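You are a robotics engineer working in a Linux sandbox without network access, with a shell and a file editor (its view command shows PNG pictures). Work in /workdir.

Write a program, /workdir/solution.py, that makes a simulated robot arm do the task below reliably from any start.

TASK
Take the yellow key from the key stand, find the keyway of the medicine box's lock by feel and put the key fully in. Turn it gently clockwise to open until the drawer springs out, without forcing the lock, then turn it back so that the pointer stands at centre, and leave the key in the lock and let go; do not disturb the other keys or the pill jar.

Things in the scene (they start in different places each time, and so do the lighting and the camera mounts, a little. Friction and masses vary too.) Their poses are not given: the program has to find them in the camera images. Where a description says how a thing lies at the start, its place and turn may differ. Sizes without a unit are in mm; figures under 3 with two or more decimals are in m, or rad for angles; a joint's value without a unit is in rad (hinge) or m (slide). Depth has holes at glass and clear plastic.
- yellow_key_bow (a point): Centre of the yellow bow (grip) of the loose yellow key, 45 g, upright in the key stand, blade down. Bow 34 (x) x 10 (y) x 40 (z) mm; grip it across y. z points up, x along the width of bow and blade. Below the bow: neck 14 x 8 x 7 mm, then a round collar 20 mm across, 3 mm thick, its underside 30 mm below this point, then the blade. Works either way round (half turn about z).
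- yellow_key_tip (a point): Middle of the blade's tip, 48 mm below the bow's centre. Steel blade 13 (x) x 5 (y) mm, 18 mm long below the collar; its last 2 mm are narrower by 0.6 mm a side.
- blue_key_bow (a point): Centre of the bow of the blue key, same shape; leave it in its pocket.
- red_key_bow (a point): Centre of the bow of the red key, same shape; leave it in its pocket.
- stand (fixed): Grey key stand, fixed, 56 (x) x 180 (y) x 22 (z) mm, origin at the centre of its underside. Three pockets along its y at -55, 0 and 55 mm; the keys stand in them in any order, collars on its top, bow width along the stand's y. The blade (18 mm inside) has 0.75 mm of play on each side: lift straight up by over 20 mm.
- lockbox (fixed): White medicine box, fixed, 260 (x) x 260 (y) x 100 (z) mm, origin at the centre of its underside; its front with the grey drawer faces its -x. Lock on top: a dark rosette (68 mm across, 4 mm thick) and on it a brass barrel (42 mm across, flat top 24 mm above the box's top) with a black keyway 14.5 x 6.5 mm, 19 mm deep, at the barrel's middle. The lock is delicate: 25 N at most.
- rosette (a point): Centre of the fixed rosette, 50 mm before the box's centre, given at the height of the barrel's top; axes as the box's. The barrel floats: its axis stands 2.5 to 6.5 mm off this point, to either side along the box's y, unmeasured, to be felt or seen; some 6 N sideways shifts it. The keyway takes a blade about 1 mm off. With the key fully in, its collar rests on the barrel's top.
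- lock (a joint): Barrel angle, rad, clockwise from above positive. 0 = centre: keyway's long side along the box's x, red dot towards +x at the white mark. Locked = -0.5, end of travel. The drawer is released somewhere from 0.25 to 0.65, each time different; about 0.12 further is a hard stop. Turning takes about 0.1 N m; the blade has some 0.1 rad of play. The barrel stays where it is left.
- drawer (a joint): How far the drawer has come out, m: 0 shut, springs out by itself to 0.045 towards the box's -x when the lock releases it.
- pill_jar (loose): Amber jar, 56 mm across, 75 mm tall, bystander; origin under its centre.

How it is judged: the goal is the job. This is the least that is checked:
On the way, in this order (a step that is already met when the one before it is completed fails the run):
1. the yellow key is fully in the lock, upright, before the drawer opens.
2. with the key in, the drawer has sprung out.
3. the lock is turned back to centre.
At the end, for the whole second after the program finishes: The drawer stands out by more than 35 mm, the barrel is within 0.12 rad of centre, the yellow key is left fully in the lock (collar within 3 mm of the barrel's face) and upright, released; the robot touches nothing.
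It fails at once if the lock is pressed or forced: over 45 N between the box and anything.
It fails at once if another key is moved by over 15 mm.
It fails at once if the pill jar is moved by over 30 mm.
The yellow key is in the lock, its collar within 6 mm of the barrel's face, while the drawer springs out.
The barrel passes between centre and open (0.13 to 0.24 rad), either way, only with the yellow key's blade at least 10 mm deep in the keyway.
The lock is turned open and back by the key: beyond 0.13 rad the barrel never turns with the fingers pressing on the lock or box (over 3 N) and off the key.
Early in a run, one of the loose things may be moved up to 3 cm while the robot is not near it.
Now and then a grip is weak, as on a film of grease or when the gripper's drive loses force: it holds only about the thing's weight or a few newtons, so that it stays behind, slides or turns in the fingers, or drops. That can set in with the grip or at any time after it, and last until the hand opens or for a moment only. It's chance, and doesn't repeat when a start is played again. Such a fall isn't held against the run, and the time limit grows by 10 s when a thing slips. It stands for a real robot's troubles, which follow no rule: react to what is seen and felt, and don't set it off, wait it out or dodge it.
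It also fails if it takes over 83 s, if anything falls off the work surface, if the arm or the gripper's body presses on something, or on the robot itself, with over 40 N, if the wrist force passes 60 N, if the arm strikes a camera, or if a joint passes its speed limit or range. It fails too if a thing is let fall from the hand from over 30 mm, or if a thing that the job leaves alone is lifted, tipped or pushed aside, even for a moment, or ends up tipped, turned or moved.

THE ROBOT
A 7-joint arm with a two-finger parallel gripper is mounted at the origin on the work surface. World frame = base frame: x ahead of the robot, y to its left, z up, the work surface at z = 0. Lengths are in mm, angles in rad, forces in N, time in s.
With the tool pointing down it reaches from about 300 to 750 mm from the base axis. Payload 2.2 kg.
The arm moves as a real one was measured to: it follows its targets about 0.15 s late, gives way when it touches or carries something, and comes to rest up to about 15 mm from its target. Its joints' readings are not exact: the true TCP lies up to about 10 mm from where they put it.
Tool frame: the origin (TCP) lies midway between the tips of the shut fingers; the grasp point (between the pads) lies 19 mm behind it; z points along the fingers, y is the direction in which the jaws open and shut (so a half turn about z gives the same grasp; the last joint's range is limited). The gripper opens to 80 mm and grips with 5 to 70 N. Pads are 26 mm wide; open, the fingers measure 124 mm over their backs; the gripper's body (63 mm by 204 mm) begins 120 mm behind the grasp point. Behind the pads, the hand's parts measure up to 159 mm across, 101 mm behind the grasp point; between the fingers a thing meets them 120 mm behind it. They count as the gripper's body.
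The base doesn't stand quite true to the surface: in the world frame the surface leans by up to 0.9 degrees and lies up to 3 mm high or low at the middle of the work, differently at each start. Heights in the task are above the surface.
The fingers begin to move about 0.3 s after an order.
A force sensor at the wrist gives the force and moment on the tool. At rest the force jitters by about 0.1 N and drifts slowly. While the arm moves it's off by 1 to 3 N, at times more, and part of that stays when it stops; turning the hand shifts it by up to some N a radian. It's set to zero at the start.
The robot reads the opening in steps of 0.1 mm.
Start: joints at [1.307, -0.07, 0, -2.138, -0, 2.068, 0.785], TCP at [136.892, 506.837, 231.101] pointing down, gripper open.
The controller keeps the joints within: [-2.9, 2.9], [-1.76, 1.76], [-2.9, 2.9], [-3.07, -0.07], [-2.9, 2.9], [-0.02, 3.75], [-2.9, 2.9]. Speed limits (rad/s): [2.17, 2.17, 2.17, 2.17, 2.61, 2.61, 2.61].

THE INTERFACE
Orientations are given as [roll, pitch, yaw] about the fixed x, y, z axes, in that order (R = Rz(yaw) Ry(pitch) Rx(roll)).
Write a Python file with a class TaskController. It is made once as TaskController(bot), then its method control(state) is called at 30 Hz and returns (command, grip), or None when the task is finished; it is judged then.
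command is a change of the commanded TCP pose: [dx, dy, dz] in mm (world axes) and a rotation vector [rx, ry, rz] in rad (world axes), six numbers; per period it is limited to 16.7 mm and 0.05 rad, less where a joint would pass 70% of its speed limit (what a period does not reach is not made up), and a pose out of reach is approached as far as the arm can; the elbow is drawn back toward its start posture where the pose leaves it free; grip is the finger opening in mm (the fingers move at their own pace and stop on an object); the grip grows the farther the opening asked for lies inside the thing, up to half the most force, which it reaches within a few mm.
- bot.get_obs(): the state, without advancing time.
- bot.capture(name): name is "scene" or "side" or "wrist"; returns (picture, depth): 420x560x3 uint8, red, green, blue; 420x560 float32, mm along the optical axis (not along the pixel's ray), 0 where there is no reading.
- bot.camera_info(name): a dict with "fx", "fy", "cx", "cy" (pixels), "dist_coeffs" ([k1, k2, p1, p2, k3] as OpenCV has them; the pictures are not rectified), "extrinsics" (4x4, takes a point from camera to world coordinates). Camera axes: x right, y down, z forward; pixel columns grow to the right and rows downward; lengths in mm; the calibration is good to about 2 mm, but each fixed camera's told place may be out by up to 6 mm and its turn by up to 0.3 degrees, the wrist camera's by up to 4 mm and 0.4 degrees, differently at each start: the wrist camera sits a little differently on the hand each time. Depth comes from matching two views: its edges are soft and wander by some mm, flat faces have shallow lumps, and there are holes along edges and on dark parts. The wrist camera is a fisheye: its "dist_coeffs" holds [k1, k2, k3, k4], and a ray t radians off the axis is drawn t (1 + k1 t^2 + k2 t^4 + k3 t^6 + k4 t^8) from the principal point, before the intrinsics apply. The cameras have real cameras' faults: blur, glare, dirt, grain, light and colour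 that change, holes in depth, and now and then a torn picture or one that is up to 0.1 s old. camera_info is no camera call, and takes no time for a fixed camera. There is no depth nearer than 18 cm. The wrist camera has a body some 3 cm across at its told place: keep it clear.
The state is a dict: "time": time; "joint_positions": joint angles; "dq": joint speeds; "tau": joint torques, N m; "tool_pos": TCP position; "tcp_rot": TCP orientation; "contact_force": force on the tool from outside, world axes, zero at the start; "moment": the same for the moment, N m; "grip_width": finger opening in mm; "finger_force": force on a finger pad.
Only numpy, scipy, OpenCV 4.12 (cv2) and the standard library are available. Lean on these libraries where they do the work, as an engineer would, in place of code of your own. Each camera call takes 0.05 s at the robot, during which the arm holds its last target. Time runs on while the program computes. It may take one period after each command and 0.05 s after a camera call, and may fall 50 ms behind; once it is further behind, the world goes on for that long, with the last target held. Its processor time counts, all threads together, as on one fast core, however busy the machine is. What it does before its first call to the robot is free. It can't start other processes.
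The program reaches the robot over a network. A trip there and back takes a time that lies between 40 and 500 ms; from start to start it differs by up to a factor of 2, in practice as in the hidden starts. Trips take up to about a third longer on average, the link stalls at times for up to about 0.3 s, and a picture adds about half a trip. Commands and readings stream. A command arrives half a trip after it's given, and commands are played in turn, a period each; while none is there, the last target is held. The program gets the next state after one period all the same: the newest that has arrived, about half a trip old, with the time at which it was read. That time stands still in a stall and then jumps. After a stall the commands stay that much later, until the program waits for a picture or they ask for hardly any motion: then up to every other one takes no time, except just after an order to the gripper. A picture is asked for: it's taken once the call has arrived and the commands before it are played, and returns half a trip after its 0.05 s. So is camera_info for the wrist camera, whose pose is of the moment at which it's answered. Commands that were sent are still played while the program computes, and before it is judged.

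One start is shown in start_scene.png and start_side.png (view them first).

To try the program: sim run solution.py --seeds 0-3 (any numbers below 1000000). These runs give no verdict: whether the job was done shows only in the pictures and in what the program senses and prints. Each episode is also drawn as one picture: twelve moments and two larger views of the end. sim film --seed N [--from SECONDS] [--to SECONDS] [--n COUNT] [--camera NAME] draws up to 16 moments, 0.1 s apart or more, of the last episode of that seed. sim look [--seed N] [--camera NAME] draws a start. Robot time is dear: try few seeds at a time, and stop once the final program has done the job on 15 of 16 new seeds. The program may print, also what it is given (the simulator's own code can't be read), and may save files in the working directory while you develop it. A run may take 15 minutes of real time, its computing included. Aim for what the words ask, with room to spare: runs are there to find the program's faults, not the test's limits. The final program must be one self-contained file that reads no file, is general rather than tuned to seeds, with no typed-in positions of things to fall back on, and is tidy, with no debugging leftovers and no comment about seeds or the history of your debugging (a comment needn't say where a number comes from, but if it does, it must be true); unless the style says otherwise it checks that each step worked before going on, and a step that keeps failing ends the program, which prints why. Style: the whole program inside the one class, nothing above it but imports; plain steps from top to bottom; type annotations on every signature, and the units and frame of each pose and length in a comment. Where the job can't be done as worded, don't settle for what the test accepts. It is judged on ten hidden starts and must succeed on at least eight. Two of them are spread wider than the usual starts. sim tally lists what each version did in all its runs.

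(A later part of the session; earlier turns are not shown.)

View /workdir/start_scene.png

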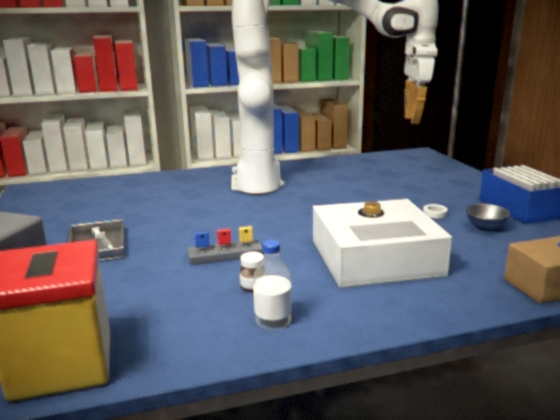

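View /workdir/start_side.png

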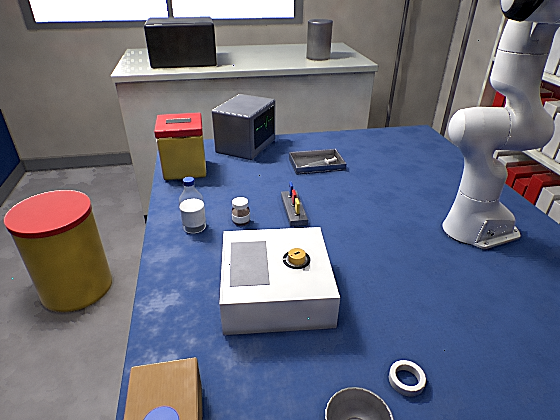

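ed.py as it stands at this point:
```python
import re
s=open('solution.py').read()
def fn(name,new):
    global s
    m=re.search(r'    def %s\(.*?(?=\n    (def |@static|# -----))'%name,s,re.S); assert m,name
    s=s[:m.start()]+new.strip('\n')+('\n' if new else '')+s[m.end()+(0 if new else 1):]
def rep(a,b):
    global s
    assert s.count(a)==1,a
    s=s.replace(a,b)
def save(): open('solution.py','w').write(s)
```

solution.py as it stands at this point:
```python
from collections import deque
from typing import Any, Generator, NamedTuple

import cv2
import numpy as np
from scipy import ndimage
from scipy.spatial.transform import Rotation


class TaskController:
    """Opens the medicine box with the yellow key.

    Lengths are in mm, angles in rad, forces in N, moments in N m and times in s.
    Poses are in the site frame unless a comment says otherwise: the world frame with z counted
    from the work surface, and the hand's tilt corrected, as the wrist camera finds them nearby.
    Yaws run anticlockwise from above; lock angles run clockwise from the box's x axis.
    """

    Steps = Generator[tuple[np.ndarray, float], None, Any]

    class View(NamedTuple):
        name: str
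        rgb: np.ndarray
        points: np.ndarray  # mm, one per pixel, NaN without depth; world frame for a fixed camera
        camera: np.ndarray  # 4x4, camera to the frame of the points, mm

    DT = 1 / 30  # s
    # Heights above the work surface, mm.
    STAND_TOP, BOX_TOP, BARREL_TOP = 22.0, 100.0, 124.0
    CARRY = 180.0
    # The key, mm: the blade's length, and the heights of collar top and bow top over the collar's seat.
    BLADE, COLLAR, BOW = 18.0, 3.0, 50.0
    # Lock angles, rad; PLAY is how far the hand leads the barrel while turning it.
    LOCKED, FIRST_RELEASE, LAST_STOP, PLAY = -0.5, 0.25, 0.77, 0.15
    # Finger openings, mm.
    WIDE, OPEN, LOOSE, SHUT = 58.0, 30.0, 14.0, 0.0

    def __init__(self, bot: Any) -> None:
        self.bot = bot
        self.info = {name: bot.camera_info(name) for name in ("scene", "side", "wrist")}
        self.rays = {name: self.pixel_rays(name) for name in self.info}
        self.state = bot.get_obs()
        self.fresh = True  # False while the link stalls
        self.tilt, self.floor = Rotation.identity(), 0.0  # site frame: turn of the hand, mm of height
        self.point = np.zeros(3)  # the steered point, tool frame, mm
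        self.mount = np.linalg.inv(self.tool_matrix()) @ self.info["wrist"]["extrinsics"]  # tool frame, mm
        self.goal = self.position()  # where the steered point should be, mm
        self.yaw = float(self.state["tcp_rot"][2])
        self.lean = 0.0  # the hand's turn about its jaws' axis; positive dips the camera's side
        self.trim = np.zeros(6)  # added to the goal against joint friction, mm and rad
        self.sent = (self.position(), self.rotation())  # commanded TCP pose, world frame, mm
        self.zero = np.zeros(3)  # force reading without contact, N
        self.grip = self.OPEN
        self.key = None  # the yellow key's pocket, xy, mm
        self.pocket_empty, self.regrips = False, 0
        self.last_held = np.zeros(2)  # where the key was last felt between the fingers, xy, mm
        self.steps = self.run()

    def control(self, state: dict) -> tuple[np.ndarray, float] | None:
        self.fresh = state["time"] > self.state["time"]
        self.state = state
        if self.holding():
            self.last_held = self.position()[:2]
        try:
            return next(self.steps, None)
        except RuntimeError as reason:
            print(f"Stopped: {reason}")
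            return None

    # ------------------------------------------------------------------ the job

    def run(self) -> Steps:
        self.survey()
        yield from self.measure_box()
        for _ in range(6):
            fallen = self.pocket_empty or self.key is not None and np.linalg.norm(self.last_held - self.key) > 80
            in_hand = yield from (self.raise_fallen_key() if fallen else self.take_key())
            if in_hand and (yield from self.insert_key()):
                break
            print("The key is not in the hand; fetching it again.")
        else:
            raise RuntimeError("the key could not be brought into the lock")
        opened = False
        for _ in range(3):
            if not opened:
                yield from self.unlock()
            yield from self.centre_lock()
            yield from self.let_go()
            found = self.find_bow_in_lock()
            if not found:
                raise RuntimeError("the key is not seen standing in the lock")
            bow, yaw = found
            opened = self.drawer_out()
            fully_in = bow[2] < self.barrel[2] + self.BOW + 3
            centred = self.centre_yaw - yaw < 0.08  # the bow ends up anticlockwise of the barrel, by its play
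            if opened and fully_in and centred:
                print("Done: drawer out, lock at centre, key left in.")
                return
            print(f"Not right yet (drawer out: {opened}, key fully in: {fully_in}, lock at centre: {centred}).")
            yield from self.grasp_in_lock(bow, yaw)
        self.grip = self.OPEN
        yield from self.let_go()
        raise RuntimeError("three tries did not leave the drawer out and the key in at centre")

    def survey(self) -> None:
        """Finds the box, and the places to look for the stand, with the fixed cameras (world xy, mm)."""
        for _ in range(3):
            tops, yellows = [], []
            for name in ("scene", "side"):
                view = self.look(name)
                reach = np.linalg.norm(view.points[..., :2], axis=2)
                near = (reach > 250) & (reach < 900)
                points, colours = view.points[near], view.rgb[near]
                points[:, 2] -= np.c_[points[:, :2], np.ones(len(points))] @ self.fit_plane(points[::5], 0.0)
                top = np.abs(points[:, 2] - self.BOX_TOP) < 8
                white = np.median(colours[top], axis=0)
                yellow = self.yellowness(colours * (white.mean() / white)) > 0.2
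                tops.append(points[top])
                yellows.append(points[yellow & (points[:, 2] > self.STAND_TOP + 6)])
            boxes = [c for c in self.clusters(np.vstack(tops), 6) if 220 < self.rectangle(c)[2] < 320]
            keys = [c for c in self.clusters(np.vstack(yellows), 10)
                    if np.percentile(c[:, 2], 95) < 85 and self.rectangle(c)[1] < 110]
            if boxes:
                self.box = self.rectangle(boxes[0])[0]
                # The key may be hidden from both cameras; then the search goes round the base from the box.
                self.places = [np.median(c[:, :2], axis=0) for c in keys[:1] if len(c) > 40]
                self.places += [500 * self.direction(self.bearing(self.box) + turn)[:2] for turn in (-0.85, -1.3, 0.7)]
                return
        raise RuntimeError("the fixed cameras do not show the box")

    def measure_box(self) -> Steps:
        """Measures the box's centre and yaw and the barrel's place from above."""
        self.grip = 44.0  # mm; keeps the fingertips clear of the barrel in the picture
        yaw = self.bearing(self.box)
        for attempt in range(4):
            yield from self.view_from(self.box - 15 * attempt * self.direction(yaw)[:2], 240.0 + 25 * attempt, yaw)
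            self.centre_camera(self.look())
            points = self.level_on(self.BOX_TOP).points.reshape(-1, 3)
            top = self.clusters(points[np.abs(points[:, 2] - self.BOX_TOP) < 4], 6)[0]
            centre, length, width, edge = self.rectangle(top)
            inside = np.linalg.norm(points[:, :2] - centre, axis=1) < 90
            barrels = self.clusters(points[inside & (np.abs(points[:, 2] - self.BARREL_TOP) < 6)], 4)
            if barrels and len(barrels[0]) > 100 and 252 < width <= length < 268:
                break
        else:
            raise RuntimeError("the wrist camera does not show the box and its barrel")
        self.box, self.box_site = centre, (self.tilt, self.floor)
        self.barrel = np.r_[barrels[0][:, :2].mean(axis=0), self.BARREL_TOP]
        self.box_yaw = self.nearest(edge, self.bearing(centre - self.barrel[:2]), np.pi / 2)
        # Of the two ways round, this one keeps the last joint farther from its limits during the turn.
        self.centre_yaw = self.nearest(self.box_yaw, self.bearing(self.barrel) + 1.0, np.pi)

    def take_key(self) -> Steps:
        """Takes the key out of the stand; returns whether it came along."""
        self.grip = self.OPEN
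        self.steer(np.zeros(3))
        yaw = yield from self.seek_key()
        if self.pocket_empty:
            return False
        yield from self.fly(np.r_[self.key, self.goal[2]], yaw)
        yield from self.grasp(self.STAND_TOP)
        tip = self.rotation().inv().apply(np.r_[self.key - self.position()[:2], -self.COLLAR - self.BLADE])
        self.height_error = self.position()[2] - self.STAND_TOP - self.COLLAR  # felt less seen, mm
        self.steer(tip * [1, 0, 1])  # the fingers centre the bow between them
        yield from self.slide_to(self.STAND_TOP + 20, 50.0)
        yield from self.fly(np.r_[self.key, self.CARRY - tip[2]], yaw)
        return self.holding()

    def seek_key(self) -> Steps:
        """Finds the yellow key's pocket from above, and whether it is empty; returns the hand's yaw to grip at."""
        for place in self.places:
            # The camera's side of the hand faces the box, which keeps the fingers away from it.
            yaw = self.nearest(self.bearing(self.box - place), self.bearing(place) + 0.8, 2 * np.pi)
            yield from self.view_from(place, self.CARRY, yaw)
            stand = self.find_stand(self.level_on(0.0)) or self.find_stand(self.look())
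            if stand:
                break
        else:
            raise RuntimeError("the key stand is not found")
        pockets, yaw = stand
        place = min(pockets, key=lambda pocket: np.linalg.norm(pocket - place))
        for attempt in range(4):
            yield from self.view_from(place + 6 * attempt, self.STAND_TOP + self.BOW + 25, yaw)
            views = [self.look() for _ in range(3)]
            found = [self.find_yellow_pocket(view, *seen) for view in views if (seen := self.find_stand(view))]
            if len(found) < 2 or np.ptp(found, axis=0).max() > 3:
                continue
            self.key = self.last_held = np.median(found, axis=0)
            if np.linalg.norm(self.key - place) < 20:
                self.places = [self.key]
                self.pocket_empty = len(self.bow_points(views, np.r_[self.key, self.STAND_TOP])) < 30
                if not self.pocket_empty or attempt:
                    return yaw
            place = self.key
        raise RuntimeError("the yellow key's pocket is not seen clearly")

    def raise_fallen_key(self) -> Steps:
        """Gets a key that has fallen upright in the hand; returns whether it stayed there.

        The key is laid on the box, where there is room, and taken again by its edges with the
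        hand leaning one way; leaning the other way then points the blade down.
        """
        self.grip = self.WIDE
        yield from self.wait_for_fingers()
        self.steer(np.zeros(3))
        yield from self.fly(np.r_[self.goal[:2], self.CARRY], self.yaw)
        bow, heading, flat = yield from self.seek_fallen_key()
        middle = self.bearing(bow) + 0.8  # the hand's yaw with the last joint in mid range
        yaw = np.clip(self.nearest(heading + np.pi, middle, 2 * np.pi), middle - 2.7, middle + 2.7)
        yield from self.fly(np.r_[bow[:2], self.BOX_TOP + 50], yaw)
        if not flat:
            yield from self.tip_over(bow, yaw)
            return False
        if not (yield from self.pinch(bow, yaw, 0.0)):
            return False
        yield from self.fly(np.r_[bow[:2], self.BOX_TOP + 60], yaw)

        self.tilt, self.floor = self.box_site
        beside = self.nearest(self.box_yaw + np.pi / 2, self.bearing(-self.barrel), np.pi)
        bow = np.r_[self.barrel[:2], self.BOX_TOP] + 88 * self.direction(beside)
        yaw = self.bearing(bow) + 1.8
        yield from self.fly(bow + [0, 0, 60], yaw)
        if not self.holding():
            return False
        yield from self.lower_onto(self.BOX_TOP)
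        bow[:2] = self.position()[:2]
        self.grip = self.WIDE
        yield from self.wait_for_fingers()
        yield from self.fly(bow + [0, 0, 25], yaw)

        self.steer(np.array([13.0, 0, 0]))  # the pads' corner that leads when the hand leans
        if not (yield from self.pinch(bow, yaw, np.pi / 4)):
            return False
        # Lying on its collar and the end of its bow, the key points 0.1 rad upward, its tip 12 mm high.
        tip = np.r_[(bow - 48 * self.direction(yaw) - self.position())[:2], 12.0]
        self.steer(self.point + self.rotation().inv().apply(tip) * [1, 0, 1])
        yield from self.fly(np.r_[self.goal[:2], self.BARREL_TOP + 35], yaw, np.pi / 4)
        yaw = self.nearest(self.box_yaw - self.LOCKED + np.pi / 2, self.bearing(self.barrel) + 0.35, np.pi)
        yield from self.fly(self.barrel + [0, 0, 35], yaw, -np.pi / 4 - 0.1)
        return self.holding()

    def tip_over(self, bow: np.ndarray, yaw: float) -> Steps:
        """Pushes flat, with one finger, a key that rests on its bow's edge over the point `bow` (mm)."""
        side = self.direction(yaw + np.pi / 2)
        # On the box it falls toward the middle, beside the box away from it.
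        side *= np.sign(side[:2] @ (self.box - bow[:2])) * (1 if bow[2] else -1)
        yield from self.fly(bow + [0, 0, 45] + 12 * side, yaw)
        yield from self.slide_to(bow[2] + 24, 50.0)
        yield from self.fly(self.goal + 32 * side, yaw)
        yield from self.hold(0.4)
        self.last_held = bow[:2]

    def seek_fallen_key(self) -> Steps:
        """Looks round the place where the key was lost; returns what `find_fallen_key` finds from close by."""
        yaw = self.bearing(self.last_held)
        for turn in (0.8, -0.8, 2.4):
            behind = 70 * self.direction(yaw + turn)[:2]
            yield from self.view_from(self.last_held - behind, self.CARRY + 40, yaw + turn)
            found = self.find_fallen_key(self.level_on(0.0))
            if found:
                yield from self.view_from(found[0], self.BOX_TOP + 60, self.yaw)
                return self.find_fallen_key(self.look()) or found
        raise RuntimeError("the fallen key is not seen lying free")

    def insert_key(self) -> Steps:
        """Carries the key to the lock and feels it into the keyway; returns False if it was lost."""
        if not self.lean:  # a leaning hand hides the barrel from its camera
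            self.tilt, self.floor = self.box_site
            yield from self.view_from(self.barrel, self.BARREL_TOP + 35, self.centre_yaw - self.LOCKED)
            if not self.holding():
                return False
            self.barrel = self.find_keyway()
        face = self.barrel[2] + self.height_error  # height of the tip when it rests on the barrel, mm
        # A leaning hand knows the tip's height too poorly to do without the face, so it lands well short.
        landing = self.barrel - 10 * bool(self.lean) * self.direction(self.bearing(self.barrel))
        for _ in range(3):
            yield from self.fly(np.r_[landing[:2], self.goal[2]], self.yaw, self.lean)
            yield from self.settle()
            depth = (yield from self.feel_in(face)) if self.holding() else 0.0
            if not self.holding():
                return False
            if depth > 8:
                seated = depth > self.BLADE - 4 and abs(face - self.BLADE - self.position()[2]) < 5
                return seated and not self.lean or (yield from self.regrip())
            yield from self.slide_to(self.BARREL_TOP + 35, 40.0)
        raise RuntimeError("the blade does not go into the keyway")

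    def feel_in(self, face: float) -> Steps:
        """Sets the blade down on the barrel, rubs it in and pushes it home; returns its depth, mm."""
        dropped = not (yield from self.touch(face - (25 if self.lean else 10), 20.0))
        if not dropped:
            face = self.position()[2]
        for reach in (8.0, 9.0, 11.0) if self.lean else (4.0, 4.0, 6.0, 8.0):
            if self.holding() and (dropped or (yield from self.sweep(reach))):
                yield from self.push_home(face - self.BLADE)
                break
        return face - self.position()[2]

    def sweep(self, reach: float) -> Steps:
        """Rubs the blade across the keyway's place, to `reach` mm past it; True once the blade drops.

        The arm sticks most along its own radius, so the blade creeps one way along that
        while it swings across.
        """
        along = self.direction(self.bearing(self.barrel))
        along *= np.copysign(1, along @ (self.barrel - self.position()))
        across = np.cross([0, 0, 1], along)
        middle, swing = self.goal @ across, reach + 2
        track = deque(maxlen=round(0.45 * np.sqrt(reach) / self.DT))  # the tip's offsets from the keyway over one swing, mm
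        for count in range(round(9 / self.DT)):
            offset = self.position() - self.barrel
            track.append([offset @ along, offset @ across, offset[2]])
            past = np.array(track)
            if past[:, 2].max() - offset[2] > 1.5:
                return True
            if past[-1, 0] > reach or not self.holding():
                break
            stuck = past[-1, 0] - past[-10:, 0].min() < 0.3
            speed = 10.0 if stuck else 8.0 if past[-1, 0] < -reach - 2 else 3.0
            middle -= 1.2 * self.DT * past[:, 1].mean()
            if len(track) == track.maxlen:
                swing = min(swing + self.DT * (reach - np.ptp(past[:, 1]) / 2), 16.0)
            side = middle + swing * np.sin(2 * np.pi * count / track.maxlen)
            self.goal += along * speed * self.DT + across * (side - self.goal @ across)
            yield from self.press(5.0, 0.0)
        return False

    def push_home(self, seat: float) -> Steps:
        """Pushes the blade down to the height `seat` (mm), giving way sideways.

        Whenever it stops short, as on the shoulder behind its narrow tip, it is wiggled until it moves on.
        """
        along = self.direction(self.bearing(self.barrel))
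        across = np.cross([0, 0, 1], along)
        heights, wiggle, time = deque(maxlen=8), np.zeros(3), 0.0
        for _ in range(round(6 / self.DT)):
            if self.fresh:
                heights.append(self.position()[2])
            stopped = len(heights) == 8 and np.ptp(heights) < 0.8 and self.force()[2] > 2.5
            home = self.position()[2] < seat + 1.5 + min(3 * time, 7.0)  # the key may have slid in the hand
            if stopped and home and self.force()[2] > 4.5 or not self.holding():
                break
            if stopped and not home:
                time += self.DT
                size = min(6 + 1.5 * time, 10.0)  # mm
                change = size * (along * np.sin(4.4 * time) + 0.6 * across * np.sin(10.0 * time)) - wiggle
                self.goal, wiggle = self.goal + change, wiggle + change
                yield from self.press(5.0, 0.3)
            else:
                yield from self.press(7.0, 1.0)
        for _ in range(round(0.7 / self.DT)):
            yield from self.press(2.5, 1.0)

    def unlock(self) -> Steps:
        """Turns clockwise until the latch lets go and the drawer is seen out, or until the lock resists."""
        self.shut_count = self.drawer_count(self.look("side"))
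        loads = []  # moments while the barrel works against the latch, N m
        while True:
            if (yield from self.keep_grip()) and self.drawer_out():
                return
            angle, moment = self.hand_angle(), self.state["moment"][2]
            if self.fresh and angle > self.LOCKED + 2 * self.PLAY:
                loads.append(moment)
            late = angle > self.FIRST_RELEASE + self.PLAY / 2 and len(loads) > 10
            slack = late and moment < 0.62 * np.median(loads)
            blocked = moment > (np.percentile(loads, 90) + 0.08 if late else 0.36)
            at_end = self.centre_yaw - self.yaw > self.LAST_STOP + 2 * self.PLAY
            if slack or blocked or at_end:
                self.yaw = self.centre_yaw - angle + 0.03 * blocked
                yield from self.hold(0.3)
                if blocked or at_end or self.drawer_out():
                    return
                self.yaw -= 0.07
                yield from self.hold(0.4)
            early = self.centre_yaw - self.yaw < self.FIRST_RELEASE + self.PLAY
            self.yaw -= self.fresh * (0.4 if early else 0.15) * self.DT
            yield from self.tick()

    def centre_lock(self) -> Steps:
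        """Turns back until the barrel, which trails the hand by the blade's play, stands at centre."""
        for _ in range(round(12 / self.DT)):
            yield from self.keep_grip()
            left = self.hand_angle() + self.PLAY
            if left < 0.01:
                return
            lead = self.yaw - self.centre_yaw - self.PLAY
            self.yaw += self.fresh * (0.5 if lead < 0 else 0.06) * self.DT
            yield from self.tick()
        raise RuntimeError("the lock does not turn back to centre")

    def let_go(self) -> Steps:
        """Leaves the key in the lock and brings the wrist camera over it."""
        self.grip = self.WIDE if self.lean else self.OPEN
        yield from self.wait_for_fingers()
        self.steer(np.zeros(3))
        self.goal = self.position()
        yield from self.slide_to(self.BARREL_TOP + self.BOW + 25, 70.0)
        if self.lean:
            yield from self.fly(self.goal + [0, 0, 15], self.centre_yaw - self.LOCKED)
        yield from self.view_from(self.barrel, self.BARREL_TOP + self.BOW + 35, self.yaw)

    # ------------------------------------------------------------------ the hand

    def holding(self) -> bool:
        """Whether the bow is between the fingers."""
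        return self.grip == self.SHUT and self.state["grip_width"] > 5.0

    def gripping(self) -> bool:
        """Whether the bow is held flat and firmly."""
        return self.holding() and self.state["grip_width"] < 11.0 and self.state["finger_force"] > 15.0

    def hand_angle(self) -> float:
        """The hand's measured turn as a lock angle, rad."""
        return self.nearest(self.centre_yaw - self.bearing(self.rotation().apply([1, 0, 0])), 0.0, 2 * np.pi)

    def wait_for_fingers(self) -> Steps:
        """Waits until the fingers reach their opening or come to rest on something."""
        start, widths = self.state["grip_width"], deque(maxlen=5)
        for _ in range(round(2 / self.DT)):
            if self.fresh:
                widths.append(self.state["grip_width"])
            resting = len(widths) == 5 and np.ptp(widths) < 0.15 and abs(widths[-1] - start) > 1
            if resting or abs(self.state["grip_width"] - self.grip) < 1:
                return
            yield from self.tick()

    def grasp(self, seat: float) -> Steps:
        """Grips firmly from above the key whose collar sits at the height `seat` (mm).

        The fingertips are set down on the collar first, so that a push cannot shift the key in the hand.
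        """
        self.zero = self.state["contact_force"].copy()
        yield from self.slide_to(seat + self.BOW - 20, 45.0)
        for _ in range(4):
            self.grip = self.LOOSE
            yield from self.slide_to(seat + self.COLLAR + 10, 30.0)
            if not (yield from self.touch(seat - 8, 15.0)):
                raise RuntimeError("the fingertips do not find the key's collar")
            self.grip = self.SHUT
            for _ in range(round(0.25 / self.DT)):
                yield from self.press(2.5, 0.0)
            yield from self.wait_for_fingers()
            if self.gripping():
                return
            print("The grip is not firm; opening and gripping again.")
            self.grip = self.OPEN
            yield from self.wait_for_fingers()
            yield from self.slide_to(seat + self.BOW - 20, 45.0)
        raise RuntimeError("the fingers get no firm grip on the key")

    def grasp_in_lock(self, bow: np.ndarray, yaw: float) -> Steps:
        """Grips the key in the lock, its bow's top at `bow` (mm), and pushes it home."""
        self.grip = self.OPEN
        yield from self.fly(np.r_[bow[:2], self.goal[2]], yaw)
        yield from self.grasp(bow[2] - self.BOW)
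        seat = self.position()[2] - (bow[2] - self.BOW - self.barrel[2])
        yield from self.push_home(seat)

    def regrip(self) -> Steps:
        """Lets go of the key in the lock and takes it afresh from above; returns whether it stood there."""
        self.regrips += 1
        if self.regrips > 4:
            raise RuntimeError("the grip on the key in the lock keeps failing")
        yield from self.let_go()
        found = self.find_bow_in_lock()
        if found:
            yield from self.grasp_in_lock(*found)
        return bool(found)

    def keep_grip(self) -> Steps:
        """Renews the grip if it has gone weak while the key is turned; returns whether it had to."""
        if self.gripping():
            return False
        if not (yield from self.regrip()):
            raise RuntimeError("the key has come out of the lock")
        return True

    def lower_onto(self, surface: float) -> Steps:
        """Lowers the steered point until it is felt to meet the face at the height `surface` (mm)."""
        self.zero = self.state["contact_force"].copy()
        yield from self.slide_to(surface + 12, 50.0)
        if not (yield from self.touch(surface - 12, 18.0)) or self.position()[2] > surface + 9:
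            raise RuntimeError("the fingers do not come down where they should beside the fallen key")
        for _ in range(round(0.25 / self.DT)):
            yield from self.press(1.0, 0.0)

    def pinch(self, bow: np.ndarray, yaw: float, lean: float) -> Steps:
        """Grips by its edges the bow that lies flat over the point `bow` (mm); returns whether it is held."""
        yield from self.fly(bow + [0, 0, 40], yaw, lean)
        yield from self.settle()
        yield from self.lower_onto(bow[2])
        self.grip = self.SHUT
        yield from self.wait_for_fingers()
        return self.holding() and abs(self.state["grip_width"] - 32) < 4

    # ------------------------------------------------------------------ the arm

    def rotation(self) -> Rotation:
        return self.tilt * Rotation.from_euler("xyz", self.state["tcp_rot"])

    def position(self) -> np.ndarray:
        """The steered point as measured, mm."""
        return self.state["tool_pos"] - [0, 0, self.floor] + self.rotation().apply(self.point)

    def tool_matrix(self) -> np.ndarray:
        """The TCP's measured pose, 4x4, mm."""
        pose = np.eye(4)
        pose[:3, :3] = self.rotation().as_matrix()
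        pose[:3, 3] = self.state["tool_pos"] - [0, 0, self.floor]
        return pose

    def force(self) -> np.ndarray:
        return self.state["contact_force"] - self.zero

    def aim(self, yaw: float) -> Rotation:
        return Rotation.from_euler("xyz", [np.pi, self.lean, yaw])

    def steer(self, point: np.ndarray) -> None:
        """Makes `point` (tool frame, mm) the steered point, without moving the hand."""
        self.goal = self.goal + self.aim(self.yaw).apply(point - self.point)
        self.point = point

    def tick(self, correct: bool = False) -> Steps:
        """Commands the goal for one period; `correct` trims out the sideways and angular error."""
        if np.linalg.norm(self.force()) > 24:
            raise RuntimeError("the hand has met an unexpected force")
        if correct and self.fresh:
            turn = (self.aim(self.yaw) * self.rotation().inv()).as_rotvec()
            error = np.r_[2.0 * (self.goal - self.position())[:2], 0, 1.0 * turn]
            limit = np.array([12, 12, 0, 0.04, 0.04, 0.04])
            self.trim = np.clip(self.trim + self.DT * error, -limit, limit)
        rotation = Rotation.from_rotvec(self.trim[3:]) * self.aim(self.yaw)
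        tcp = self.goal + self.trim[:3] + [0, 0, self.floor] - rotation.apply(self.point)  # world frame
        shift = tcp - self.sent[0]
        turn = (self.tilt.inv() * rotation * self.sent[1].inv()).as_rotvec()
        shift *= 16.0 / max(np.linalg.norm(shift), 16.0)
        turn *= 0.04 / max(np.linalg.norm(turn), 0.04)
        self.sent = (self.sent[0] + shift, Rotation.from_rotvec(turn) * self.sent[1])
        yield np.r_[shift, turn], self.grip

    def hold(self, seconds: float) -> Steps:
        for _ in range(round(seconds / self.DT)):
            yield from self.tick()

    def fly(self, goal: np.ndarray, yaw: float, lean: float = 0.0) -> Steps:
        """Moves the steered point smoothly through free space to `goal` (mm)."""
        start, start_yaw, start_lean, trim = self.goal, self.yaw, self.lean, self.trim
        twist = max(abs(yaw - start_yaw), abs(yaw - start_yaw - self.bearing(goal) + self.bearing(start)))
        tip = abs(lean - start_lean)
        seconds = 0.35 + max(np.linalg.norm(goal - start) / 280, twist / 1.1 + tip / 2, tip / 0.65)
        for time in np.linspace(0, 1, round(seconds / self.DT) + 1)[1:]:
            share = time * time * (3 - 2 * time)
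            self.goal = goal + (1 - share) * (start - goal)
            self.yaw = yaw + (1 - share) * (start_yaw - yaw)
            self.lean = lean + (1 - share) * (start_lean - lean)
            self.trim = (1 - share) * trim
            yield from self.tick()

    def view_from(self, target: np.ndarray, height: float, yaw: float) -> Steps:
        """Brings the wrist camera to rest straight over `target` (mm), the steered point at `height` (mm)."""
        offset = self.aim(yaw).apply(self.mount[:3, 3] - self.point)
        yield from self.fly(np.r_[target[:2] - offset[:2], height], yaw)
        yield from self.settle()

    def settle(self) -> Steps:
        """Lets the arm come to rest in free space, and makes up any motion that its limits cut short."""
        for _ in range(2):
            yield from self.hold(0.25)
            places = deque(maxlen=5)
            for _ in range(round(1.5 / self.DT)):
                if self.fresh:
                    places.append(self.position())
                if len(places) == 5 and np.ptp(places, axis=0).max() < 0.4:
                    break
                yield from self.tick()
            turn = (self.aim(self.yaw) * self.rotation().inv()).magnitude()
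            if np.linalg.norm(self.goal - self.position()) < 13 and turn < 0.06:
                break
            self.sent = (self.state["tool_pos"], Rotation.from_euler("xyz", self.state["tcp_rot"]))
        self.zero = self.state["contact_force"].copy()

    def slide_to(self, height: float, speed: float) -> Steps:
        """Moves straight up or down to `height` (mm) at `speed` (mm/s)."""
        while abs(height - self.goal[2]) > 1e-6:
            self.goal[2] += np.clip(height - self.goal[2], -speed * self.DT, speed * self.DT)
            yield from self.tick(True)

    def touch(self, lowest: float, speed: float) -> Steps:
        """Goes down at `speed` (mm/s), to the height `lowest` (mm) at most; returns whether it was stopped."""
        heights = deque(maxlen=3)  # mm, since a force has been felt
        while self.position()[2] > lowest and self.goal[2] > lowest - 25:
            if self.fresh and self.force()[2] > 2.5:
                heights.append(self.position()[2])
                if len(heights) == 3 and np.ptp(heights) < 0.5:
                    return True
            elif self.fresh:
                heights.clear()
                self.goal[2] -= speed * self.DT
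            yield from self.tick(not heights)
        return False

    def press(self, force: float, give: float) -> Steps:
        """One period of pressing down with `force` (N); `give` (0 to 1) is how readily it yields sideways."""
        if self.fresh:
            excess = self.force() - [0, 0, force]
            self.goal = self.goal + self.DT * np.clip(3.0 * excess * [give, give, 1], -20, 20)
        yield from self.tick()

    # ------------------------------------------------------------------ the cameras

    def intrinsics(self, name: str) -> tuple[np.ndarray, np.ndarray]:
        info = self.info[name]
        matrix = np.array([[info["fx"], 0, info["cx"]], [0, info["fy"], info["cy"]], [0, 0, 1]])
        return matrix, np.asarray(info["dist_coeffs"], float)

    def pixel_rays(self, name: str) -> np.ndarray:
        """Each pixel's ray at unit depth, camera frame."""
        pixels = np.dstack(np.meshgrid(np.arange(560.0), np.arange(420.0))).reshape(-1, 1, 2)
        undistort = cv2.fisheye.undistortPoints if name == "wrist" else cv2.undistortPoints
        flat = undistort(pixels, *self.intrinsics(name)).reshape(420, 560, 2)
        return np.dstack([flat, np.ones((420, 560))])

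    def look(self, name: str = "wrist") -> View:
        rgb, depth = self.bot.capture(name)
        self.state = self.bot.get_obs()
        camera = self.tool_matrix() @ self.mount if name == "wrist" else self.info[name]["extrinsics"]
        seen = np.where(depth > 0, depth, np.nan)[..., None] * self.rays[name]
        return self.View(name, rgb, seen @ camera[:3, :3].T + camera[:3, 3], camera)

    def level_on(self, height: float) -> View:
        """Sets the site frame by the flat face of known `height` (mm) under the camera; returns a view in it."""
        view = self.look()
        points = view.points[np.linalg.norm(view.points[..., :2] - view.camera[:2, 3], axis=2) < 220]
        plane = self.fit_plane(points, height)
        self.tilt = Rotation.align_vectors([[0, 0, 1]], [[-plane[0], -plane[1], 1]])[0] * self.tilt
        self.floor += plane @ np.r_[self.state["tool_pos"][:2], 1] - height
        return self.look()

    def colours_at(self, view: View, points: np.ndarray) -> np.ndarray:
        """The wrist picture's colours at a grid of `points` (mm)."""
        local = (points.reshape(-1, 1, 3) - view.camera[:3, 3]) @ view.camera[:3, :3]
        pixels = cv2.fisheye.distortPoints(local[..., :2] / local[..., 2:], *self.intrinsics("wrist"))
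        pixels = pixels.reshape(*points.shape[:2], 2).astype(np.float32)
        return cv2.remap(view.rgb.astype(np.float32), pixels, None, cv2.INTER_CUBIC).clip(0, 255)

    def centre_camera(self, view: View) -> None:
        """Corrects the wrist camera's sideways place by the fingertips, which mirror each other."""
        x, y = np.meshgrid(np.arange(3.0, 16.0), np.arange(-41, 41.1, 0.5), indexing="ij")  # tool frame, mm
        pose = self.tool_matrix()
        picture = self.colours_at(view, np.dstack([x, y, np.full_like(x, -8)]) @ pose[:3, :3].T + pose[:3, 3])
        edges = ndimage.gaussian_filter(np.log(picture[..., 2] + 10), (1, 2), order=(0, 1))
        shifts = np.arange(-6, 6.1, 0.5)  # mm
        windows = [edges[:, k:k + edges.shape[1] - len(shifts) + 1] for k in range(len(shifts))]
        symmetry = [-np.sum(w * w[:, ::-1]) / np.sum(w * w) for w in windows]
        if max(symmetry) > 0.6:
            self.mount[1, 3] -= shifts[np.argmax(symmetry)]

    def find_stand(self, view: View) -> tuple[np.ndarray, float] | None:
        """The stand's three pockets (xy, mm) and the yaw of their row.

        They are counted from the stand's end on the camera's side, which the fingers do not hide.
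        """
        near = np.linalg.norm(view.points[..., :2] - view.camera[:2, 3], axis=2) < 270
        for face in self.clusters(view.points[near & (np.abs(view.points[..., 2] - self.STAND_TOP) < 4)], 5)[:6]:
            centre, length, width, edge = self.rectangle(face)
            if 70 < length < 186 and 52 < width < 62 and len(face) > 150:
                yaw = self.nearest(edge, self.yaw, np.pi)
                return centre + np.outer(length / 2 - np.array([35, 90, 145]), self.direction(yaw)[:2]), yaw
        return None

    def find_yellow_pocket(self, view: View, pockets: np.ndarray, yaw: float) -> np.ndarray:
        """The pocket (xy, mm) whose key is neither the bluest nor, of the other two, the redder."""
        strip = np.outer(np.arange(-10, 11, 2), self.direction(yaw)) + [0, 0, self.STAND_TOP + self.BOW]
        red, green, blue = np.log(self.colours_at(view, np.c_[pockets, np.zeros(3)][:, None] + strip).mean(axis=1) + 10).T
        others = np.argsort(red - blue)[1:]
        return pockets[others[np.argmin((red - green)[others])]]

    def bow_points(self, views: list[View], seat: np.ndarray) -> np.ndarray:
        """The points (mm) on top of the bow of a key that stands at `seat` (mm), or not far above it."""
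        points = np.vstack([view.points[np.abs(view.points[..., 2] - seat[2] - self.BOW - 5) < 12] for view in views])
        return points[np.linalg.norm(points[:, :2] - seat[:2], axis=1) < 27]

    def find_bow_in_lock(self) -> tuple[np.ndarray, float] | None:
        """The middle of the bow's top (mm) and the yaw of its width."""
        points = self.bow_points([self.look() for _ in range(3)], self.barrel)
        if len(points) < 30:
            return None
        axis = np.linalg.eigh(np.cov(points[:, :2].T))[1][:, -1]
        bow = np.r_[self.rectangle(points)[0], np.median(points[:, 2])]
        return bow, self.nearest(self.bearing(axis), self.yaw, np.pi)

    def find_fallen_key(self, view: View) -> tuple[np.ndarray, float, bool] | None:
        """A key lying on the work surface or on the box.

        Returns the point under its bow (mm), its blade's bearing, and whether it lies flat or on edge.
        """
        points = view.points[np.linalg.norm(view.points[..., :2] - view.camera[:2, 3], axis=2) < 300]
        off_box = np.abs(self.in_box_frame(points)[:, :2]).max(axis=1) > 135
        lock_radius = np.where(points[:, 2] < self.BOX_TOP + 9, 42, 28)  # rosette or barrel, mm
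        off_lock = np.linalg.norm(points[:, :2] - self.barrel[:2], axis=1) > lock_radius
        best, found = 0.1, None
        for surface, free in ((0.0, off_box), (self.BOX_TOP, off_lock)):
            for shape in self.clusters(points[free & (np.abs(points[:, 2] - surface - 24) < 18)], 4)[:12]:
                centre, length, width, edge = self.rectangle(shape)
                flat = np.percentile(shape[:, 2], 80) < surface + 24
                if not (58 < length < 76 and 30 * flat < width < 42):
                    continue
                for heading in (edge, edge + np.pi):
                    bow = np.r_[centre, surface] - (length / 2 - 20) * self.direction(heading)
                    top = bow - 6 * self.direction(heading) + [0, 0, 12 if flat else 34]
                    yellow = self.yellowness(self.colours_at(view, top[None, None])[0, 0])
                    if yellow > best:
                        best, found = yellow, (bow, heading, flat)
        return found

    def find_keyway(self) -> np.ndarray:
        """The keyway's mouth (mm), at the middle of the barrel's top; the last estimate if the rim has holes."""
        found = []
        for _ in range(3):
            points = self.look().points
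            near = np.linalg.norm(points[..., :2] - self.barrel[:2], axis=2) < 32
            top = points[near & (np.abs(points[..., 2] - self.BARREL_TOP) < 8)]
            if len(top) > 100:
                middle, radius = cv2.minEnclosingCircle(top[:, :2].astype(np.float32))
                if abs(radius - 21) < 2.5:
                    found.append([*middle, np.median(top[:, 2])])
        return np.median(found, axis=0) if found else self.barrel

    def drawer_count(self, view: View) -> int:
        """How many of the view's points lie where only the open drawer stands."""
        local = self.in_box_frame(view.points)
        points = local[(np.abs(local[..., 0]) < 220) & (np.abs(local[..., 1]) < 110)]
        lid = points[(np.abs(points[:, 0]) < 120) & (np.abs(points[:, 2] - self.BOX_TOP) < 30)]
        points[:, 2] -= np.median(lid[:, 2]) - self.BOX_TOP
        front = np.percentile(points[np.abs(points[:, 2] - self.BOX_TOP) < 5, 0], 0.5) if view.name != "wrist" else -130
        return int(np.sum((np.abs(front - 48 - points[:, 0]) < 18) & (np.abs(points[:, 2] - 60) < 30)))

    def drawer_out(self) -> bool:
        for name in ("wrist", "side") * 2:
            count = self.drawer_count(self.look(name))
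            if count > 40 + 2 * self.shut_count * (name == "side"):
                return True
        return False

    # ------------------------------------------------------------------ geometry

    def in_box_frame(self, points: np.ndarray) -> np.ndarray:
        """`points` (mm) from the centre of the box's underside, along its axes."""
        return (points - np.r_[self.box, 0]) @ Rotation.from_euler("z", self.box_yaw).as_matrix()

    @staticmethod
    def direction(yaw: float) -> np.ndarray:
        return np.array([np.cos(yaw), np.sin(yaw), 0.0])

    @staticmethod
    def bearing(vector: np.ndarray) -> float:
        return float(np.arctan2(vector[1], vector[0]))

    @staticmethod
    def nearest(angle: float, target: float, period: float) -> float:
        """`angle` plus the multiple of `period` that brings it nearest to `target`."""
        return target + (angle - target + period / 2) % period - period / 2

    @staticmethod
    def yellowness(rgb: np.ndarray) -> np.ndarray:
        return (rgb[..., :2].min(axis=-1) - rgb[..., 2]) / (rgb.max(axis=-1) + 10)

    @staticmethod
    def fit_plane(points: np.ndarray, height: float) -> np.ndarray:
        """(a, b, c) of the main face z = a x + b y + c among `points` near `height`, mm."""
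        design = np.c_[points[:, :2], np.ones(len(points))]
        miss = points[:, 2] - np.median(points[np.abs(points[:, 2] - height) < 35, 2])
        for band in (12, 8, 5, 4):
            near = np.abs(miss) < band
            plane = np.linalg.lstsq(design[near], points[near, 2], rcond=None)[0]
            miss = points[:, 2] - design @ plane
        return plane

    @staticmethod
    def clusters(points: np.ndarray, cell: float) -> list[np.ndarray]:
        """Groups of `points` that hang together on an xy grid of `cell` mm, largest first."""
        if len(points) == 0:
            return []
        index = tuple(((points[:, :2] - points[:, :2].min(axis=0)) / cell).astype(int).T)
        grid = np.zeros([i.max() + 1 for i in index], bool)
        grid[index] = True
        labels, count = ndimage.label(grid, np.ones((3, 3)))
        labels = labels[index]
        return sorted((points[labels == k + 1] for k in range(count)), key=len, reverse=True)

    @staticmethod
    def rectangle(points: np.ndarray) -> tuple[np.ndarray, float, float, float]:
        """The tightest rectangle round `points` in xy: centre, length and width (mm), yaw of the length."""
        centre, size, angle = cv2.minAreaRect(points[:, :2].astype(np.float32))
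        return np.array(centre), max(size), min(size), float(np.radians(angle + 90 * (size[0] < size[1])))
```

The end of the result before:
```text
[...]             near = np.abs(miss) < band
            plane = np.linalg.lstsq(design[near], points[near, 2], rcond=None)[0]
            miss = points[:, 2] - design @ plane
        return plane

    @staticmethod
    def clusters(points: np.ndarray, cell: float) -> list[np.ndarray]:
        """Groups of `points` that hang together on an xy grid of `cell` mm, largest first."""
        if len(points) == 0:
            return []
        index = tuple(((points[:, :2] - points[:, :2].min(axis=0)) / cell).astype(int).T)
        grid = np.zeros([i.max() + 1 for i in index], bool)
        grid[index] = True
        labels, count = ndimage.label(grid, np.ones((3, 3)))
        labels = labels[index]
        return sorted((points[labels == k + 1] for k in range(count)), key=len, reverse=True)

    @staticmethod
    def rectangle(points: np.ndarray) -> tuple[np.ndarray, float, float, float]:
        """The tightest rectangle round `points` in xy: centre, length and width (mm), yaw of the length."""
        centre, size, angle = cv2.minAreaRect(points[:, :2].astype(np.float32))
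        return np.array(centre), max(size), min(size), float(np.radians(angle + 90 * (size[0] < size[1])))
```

```bash
cd /workdir; python3 - <<'E'
from ed import *
import ed
fn('run','''
    def run(self) -> Steps:
        self.survey()
        yield from self.measure_box()
        yield from self.put_key_in_lock()
        yield from self.unlock()
        yield from self.centre_lock()
        yield from self.let_go()
        yield from self.check_result()

    def put_key_in_lock(self) -> Steps:
        """Fetches the key and inserts it, starting over from wherever it lies if it is lost."""
        fallen = False
        for _ in range(6):
            in_hand = yield from (self.raise_fallen_key() if fallen else self.take_key())
            if in_hand and (yield from self.insert_key()):
                return
            print("The key is not in the hand; fetching it again.")
            fallen = fallen or self.pocket_empty or np.linalg.norm(self.last_held - self.key) > 80
        raise RuntimeError("the key could not be brought into the lock")

    def check_result(self) -> Steps:
        """Looks at the key and the drawer from above, and repeats what has not worked."""
        for tries_left in (2, 1, 0):
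            found = self.find_bow_in_lock()
            if not found:
                raise RuntimeError("the key is not seen standing in the lock")
            bow, yaw = found
            proud = bow[2] - self.barrel[2] - self.BOW  # mm
            angle = self.centre_yaw - yaw  # the bow ends up anticlockwise of the barrel, by its play
            opened = self.drawer_out()
            print(f"Seen from above: collar {proud:.1f} mm up, bow at {angle:.2f} rad, drawer out: {opened}.")
            if opened and proud < 3 and angle < 0.08:
                print("Done.")
                return
            if tries_left:
                yield from self.grasp_in_lock(bow, yaw)
                if not opened:
                    yield from self.unlock()
                yield from self.centre_lock()
                yield from self.let_go()
        raise RuntimeError("three tries did not leave the drawer out and the key in at centre")
''')
rep('''        self.key = None  # the yellow key's pocket, xy, mm
''','')
rep('''    def __init__(''','''    # Measured along the way.
    box: np.ndarray  # centre, xy, mm
    box_yaw: float  # of the box's x axis
    box_site: tuple[Rotation, float]  # `tilt` and `floor` at the box
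    barrel: np.ndarray  # middle of its top, mm
    centre_yaw: float  # the hand's yaw when the bow lies along the box's x axis
    places: list[np.ndarray]  # where to look for the stand, xy, mm
    key: np.ndarray  # the yellow key's pocket, xy, mm
    height_error: float  # a height as felt less that height as seen, mm
    shut_count: int  # the side camera's `drawer_count` with the drawer shut

    def __init__(''')
rep("- self.COLLAR  # felt less seen, mm","- self.COLLAR")
rep("CARRY = 180.0","CARRY = 180.0  # the TCP on its way between stand and box")
rep('''            if depth > 8:
''','''            print(f"The blade went {depth:.1f} mm in.")
            if depth > 8:
''')
rep('''                if blocked or at_end or self.drawer_out():
                    return
''','''                if blocked or at_end or self.drawer_out():
                    why = "the lock turns no further" if blocked or at_end else "the drawer is out"
                    print(f"Stopped turning at {angle - self.PLAY:.2f} rad: {why}.")
                    return
''')
rep('''        points[:, 2] -= np.median(lid[:, 2]) - self.BOX_TOP
        front = np.percentile(points[np.abs(points[:, 2] - self.BOX_TOP) < 5, 0], 0.5) if view.name != "wrist" else -130
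''','''        if len(lid) < 200:
            return 0
        points[:, 2] -= np.median(lid[:, 2]) - self.BOX_TOP
        front = -130.0  # the box's front along its x, mm
        if view.name != "wrist":  # a fixed camera sees the box slightly elsewhere
            front = np.percentile(points[np.abs(points[:, 2] - self.BOX_TOP) < 5, 0], 0.5)
''')
rep('''        red, green, blue = np.log(self.colours_at(view, np.c_[pockets, np.zeros(3)][:, None] + strip).mean(axis=1) + 10).T
''','''        colours = self.colours_at(view, np.c_[pockets, np.zeros(3)][:, None] + strip).mean(axis=1)
        red, green, blue = np.log(colours + 10).T
''')
rep('''        self.regrips += 1
''','''        print("Taking the key in the lock afresh.")
        self.regrips += 1
''')
rep('''"""Gets a key that has fallen upright in the hand;''','''"""Picks up a fallen key so that it hangs upright in the hand;''')
save()
E
sed -n '/def insert_key/,/def hold(/p' solution.py; awk 'length>120' solution.py; wc -l solution.py
```

```text
    def insert_key(self) -> Steps:
        """Carries the key to the lock and feels it into the keyway; returns False if it was lost."""
        if not self.lean:  # a leaning hand hides the barrel from its camera
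            self.tilt, self.floor = self.box_site
            yield from self.view_from(self.barrel, self.BARREL_TOP + 35, self.centre_yaw - self.LOCKED)
            if not self.holding():
                return False
            self.barrel = self.find_keyway()
        face = self.barrel[2] + self.height_error  # height of the tip when it rests on the barrel, mm
        # A leaning hand knows the tip's height too poorly to do without the face, so it lands well short.
        landing = self.barrel - 10 * bool(self.lean) * self.direction(self.bearing(self.barrel))
        for _ in range(3):
            yield from self.fly(np.r_[landing[:2], self.goal[2]], self.yaw, self.lean)
            yield from self.settle()
            depth = (yield from self.feel_in(face)) if self.holding() else 0.0
            if not self.holding():
                return False
            print(f"The blade went {depth:.1f} mm in.")
            if depth > 8:
                seated = depth > self.BLADE - 4 and abs(face - self.BLADE - self.position()[2]) < 5
                return seated and not self.lean or (yield from self.regrip())
            yield from self.slide_to(self.BARREL_TOP + 35, 40.0)
        raise RuntimeError("the blade does not go into the keyway")

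    def feel_in(self, face: float) -> Steps:
        """Sets the blade down on the barrel, rubs it in and pushes it home; returns its depth, mm."""
        dropped = not (yield from self.touch(face - (25 if self.lean else 10), 20.0))
        if not dropped:
            face = self.position()[2]
        for reach in (8.0, 9.0, 11.0) if self.lean else (4.0, 4.0, 6.0, 8.0):
            if self.holding() and (dropped or (yield from self.sweep(reach))):
                yield from self.push_home(face - self.BLADE)
                break
        return face - self.position()[2]

    def sweep(self, reach: float) -> Steps:
        """Rubs the blade across the keyway's place, to `reach` mm past it; True once the blade drops.

        The arm sticks most along its own radius, so the blade creeps one way along that
        while it swings across.
        """
        along = self.direction(self.bearing(self.barrel))
        along *= np.copysign(1, along @ (self.barrel - self.position()))
        across = np.cross([0, 0, 1], along)
        middle, swing = self.goal @ across, reach + 2
        track = deque(maxlen=round(0.45 * np.sqrt(reach) / self.DT))  # the tip's offsets from the keyway over one swing, mm
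        for count in range(round(9 / self.DT)):
            offset = self.position() - self.barrel
            track.append([offset @ along, offset @ across, offset[2]])
            past = np.array(track)
            if past[:, 2].max() - offset[2] > 1.5:
                return True
            if past[-1, 0] > reach or not self.holding():
                break
            stuck = past[-1, 0] - past[-10:, 0].min() < 0.3
            speed = 10.0 if stuck else 8.0 if past[-1, 0] < -reach - 2 else 3.0
            middle -= 1.2 * self.DT * past[:, 1].mean()
            if len(track) == track.maxlen:
                swing = min(swing + self.DT * (reach - np.ptp(past[:, 1]) / 2), 16.0)
            side = middle + swing * np.sin(2 * np.pi * count / track.maxlen)
            self.goal += along * speed * self.DT + across * (side - self.goal @ across)
            yield from self.press(5.0, 0.0)
        return False

    def push_home(self, seat: float) -> Steps:
        """Pushes the blade down to the height `seat` (mm), giving way sideways.

        Whenever it stops short, as on the shoulder behind its narrow tip, it is wiggled until it moves on.
        """
        along = self.direction(self.bearing(self.barrel))
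        across = np.cross([0, 0, 1], along)
        heights, wiggle, time = deque(maxlen=8), np.zeros(3), 0.0
        for _ in range(round(6 / self.DT)):
            if self.fresh:
                heights.append(self.position()[2])
            stopped = len(heights) == 8 and np.ptp(heights) < 0.8 and self.force()[2] > 2.5
            home = self.position()[2] < seat + 1.5 + min(3 * time, 7.0)  # the key may have slid in the hand
            if stopped and home and self.force()[2] > 4.5 or not self.holding():
                break
            if stopped and not home:
                time += self.DT
                size = min(6 + 1.5 * time, 10.0)  # mm
                change = size * (along * np.sin(4.4 * time) + 0.6 * across * np.sin(10.0 * time)) - wiggle
                self.goal, wiggle = self.goal + change, wiggle + change
                yield from self.press(5.0, 0.3)
            else:
                yield from self.press(7.0, 1.0)
        for _ in range(round(0.7 / self.DT)):
            yield from self.press(2.5, 1.0)

    def unlock(self) -> Steps:
        """Turns clockwise until the latch lets go and the drawer is seen out, or until the lock resists."""
        self.shut_count = self.drawer_count(self.look("side"))
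        loads = []  # moments while the barrel works against the latch, N m
        while True:
            if (yield from self.keep_grip()) and self.drawer_out():
                return
            angle, moment = self.hand_angle(), self.state["moment"][2]
            if self.fresh and angle > self.LOCKED + 2 * self.PLAY:
                loads.append(moment)
            late = angle > self.FIRST_RELEASE + self.PLAY / 2 and len(loads) > 10
            slack = late and moment < 0.62 * np.median(loads)
            blocked = moment > (np.percentile(loads, 90) + 0.08 if late else 0.36)
            at_end = self.centre_yaw - self.yaw > self.LAST_STOP + 2 * self.PLAY
            if slack or blocked or at_end:
                self.yaw = self.centre_yaw - angle + 0.03 * blocked
                yield from self.hold(0.3)
                if blocked or at_end or self.drawer_out():
                    why = "the lock turns no further" if blocked or at_end else "the drawer is out"
                    print(f"Stopped turning at {angle - self.PLAY:.2f} rad: {why}.")
                    return
                self.yaw -= 0.07
                yield from self.hold(0.4)
            early = self.centre_yaw - self.yaw < self.FIRST_RELEASE + self.PLAY
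            self.yaw -= self.fresh * (0.4 if early else 0.15) * self.DT
            yield from self.tick()

    def centre_lock(self) -> Steps:
        """Turns back until the barrel, which trails the hand by the blade's play, stands at centre."""
        for _ in range(round(12 / self.DT)):
            yield from self.keep_grip()
            left = self.hand_angle() + self.PLAY
            if left < 0.01:
                return
            lead = self.yaw - self.centre_yaw - self.PLAY
            self.yaw += self.fresh * (0.5 if lead < 0 else 0.06) * self.DT
            yield from self.tick()
        raise RuntimeError("the lock does not turn back to centre")

    def let_go(self) -> Steps:
        """Leaves the key in the lock and brings the wrist camera over it."""
        self.grip = self.WIDE if self.lean else self.OPEN
        yield from self.wait_for_fingers()
        self.steer(np.zeros(3))
        self.goal = self.position()
        yield from self.slide_to(self.BARREL_TOP + self.BOW + 25, 70.0)
        if self.lean:
            yield from self.fly(self.goal + [0, 0, 15], self.centre_yaw - self.LOCKED)
        yield from self.view_from(self.barrel, self.BARREL_TOP + self.BOW + 35, self.yaw)

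    # ------------------------------------------------------------------ the hand

    def holding(self) -> bool:
        """Whether the bow is between the fingers."""
        return self.grip == self.SHUT and self.state["grip_width"] > 5.0

    def gripping(self) -> bool:
        """Whether the bow is held flat and firmly."""
        return self.holding() and self.state["grip_width"] < 11.0 and self.state["finger_force"] > 15.0

    def hand_angle(self) -> float:
        """The hand's measured turn as a lock angle, rad."""
        return self.nearest(self.centre_yaw - self.bearing(self.rotation().apply([1, 0, 0])), 0.0, 2 * np.pi)

    def wait_for_fingers(self) -> Steps:
        """Waits until the fingers reach their opening or come to rest on something."""
        start, widths = self.state["grip_width"], deque(maxlen=5)
        for _ in range(round(2 / self.DT)):
            if self.fresh:
                widths.append(self.state["grip_width"])
            resting = len(widths) == 5 and np.ptp(widths) < 0.15 and abs(widths[-1] - start) > 1
            if resting or abs(self.state["grip_width"] - self.grip) < 1:
                return
            yield from self.tick()

    def grasp(self, seat: float) -> Steps:
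        """Grips firmly from above the key whose collar sits at the height `seat` (mm).

        The fingertips are set down on the collar first, so that a push cannot shift the key in the hand.
        """
        self.zero = self.state["contact_force"].copy()
        yield from self.slide_to(seat + self.BOW - 20, 45.0)
        for _ in range(4):
            self.grip = self.LOOSE
            yield from self.slide_to(seat + self.COLLAR + 10, 30.0)
            if not (yield from self.touch(seat - 8, 15.0)):
                raise RuntimeError("the fingertips do not find the key's collar")
            self.grip = self.SHUT
            for _ in range(round(0.25 / self.DT)):
                yield from self.press(2.5, 0.0)
            yield from self.wait_for_fingers()
            if self.gripping():
                return
            print("The grip is not firm; opening and gripping again.")
            self.grip = self.OPEN
            yield from self.wait_for_fingers()
            yield from self.slide_to(seat + self.BOW - 20, 45.0)
        raise RuntimeError("the fingers get no firm grip on the key")

    def grasp_in_lock(self, bow: np.ndarray, yaw: float) -> Steps:
        """Grips the key in the lock, its bow's top at `bow` (mm), and pushes it home."""
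        self.grip = self.OPEN
        yield from self.fly(np.r_[bow[:2], self.goal[2]], yaw)
        yield from self.grasp(bow[2] - self.BOW)
        seat = self.position()[2] - (bow[2] - self.BOW - self.barrel[2])
        yield from self.push_home(seat)

    def regrip(self) -> Steps:
        """Lets go of the key in the lock and takes it afresh from above; returns whether it stood there."""
        print("Taking the key in the lock afresh.")
        self.regrips += 1
        if self.regrips > 4:
            raise RuntimeError("the grip on the key in the lock keeps failing")
        yield from self.let_go()
        found = self.find_bow_in_lock()
        if found:
            yield from self.grasp_in_lock(*found)
        return bool(found)

    def keep_grip(self) -> Steps:
        """Renews the grip if it has gone weak while the key is turned; returns whether it had to."""
        if self.gripping():
            return False
        if not (yield from self.regrip()):
            raise RuntimeError("the key has come out of the lock")
        return True

    def lower_onto(self, surface: float) -> Steps:
        """Lowers the steered point until it is felt to meet the face at the height `surface` (mm)."""
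        self.zero = self.state["contact_force"].copy()
        yield from self.slide_to(surface + 12, 50.0)
        if not (yield from self.touch(surface - 12, 18.0)) or self.position()[2] > surface + 9:
            raise RuntimeError("the fingers do not come down where they should beside the fallen key")
        for _ in range(round(0.25 / self.DT)):
            yield from self.press(1.0, 0.0)

    def pinch(self, bow: np.ndarray, yaw: float, lean: float) -> Steps:
        """Grips by its edges the bow that lies flat over the point `bow` (mm); returns whether it is held."""
        yield from self.fly(bow + [0, 0, 40], yaw, lean)
        yield from self.settle()
        yield from self.lower_onto(bow[2])
        self.grip = self.SHUT
        yield from self.wait_for_fingers()
        return self.holding() and abs(self.state["grip_width"] - 32) < 4

    # ------------------------------------------------------------------ the arm

    def rotation(self) -> Rotation:
        return self.tilt * Rotation.from_euler("xyz", self.state["tcp_rot"])

    def position(self) -> np.ndarray:
        """The steered point as measured, mm."""
        return self.state["tool_pos"] - [0, 0, self.floor] + self.rotation().apply(self.point)

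    def tool_matrix(self) -> np.ndarray:
        """The TCP's measured pose, 4x4, mm."""
        pose = np.eye(4)
        pose[:3, :3] = self.rotation().as_matrix()
        pose[:3, 3] = self.state["tool_pos"] - [0, 0, self.floor]
        return pose

    def force(self) -> np.ndarray:
        return self.state["contact_force"] - self.zero

    def aim(self, yaw: float) -> Rotation:
        return Rotation.from_euler("xyz", [np.pi, self.lean, yaw])

    def steer(self, point: np.ndarray) -> None:
        """Makes `point` (tool frame, mm) the steered point, without moving the hand."""
        self.goal = self.goal + self.aim(self.yaw).apply(point - self.point)
        self.point = point

    def tick(self, correct: bool = False) -> Steps:
        """Commands the goal for one period; `correct` trims out the sideways and angular error."""
        if np.linalg.norm(self.force()) > 24:
            raise RuntimeError("the hand has met an unexpected force")
        if correct and self.fresh:
            turn = (self.aim(self.yaw) * self.rotation().inv()).as_rotvec()
            error = np.r_[2.0 * (self.goal - self.position())[:2], 0, 1.0 * turn]
            limit = np.array([12, 12, 0, 0.04, 0.04, 0.04])
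            self.trim = np.clip(self.trim + self.DT * error, -limit, limit)
        rotation = Rotation.from_rotvec(self.trim[3:]) * self.aim(self.yaw)
        tcp = self.goal + self.trim[:3] + [0, 0, self.floor] - rotation.apply(self.point)  # world frame
        shift = tcp - self.sent[0]
        turn = (self.tilt.inv() * rotation * self.sent[1].inv()).as_rotvec()
        shift *= 16.0 / max(np.linalg.norm(shift), 16.0)
        turn *= 0.04 / max(np.linalg.norm(turn), 0.04)
        self.sent = (self.sent[0] + shift, Rotation.from_rotvec(turn) * self.sent[1])
        yield np.r_[shift, turn], self.grip

    def hold(self, seconds: float) -> Steps:
        track = deque(maxlen=round(0.45 * np.sqrt(reach) / self.DT))  # the tip's offsets from the keyway over one swing, mm
823 solution.py
```

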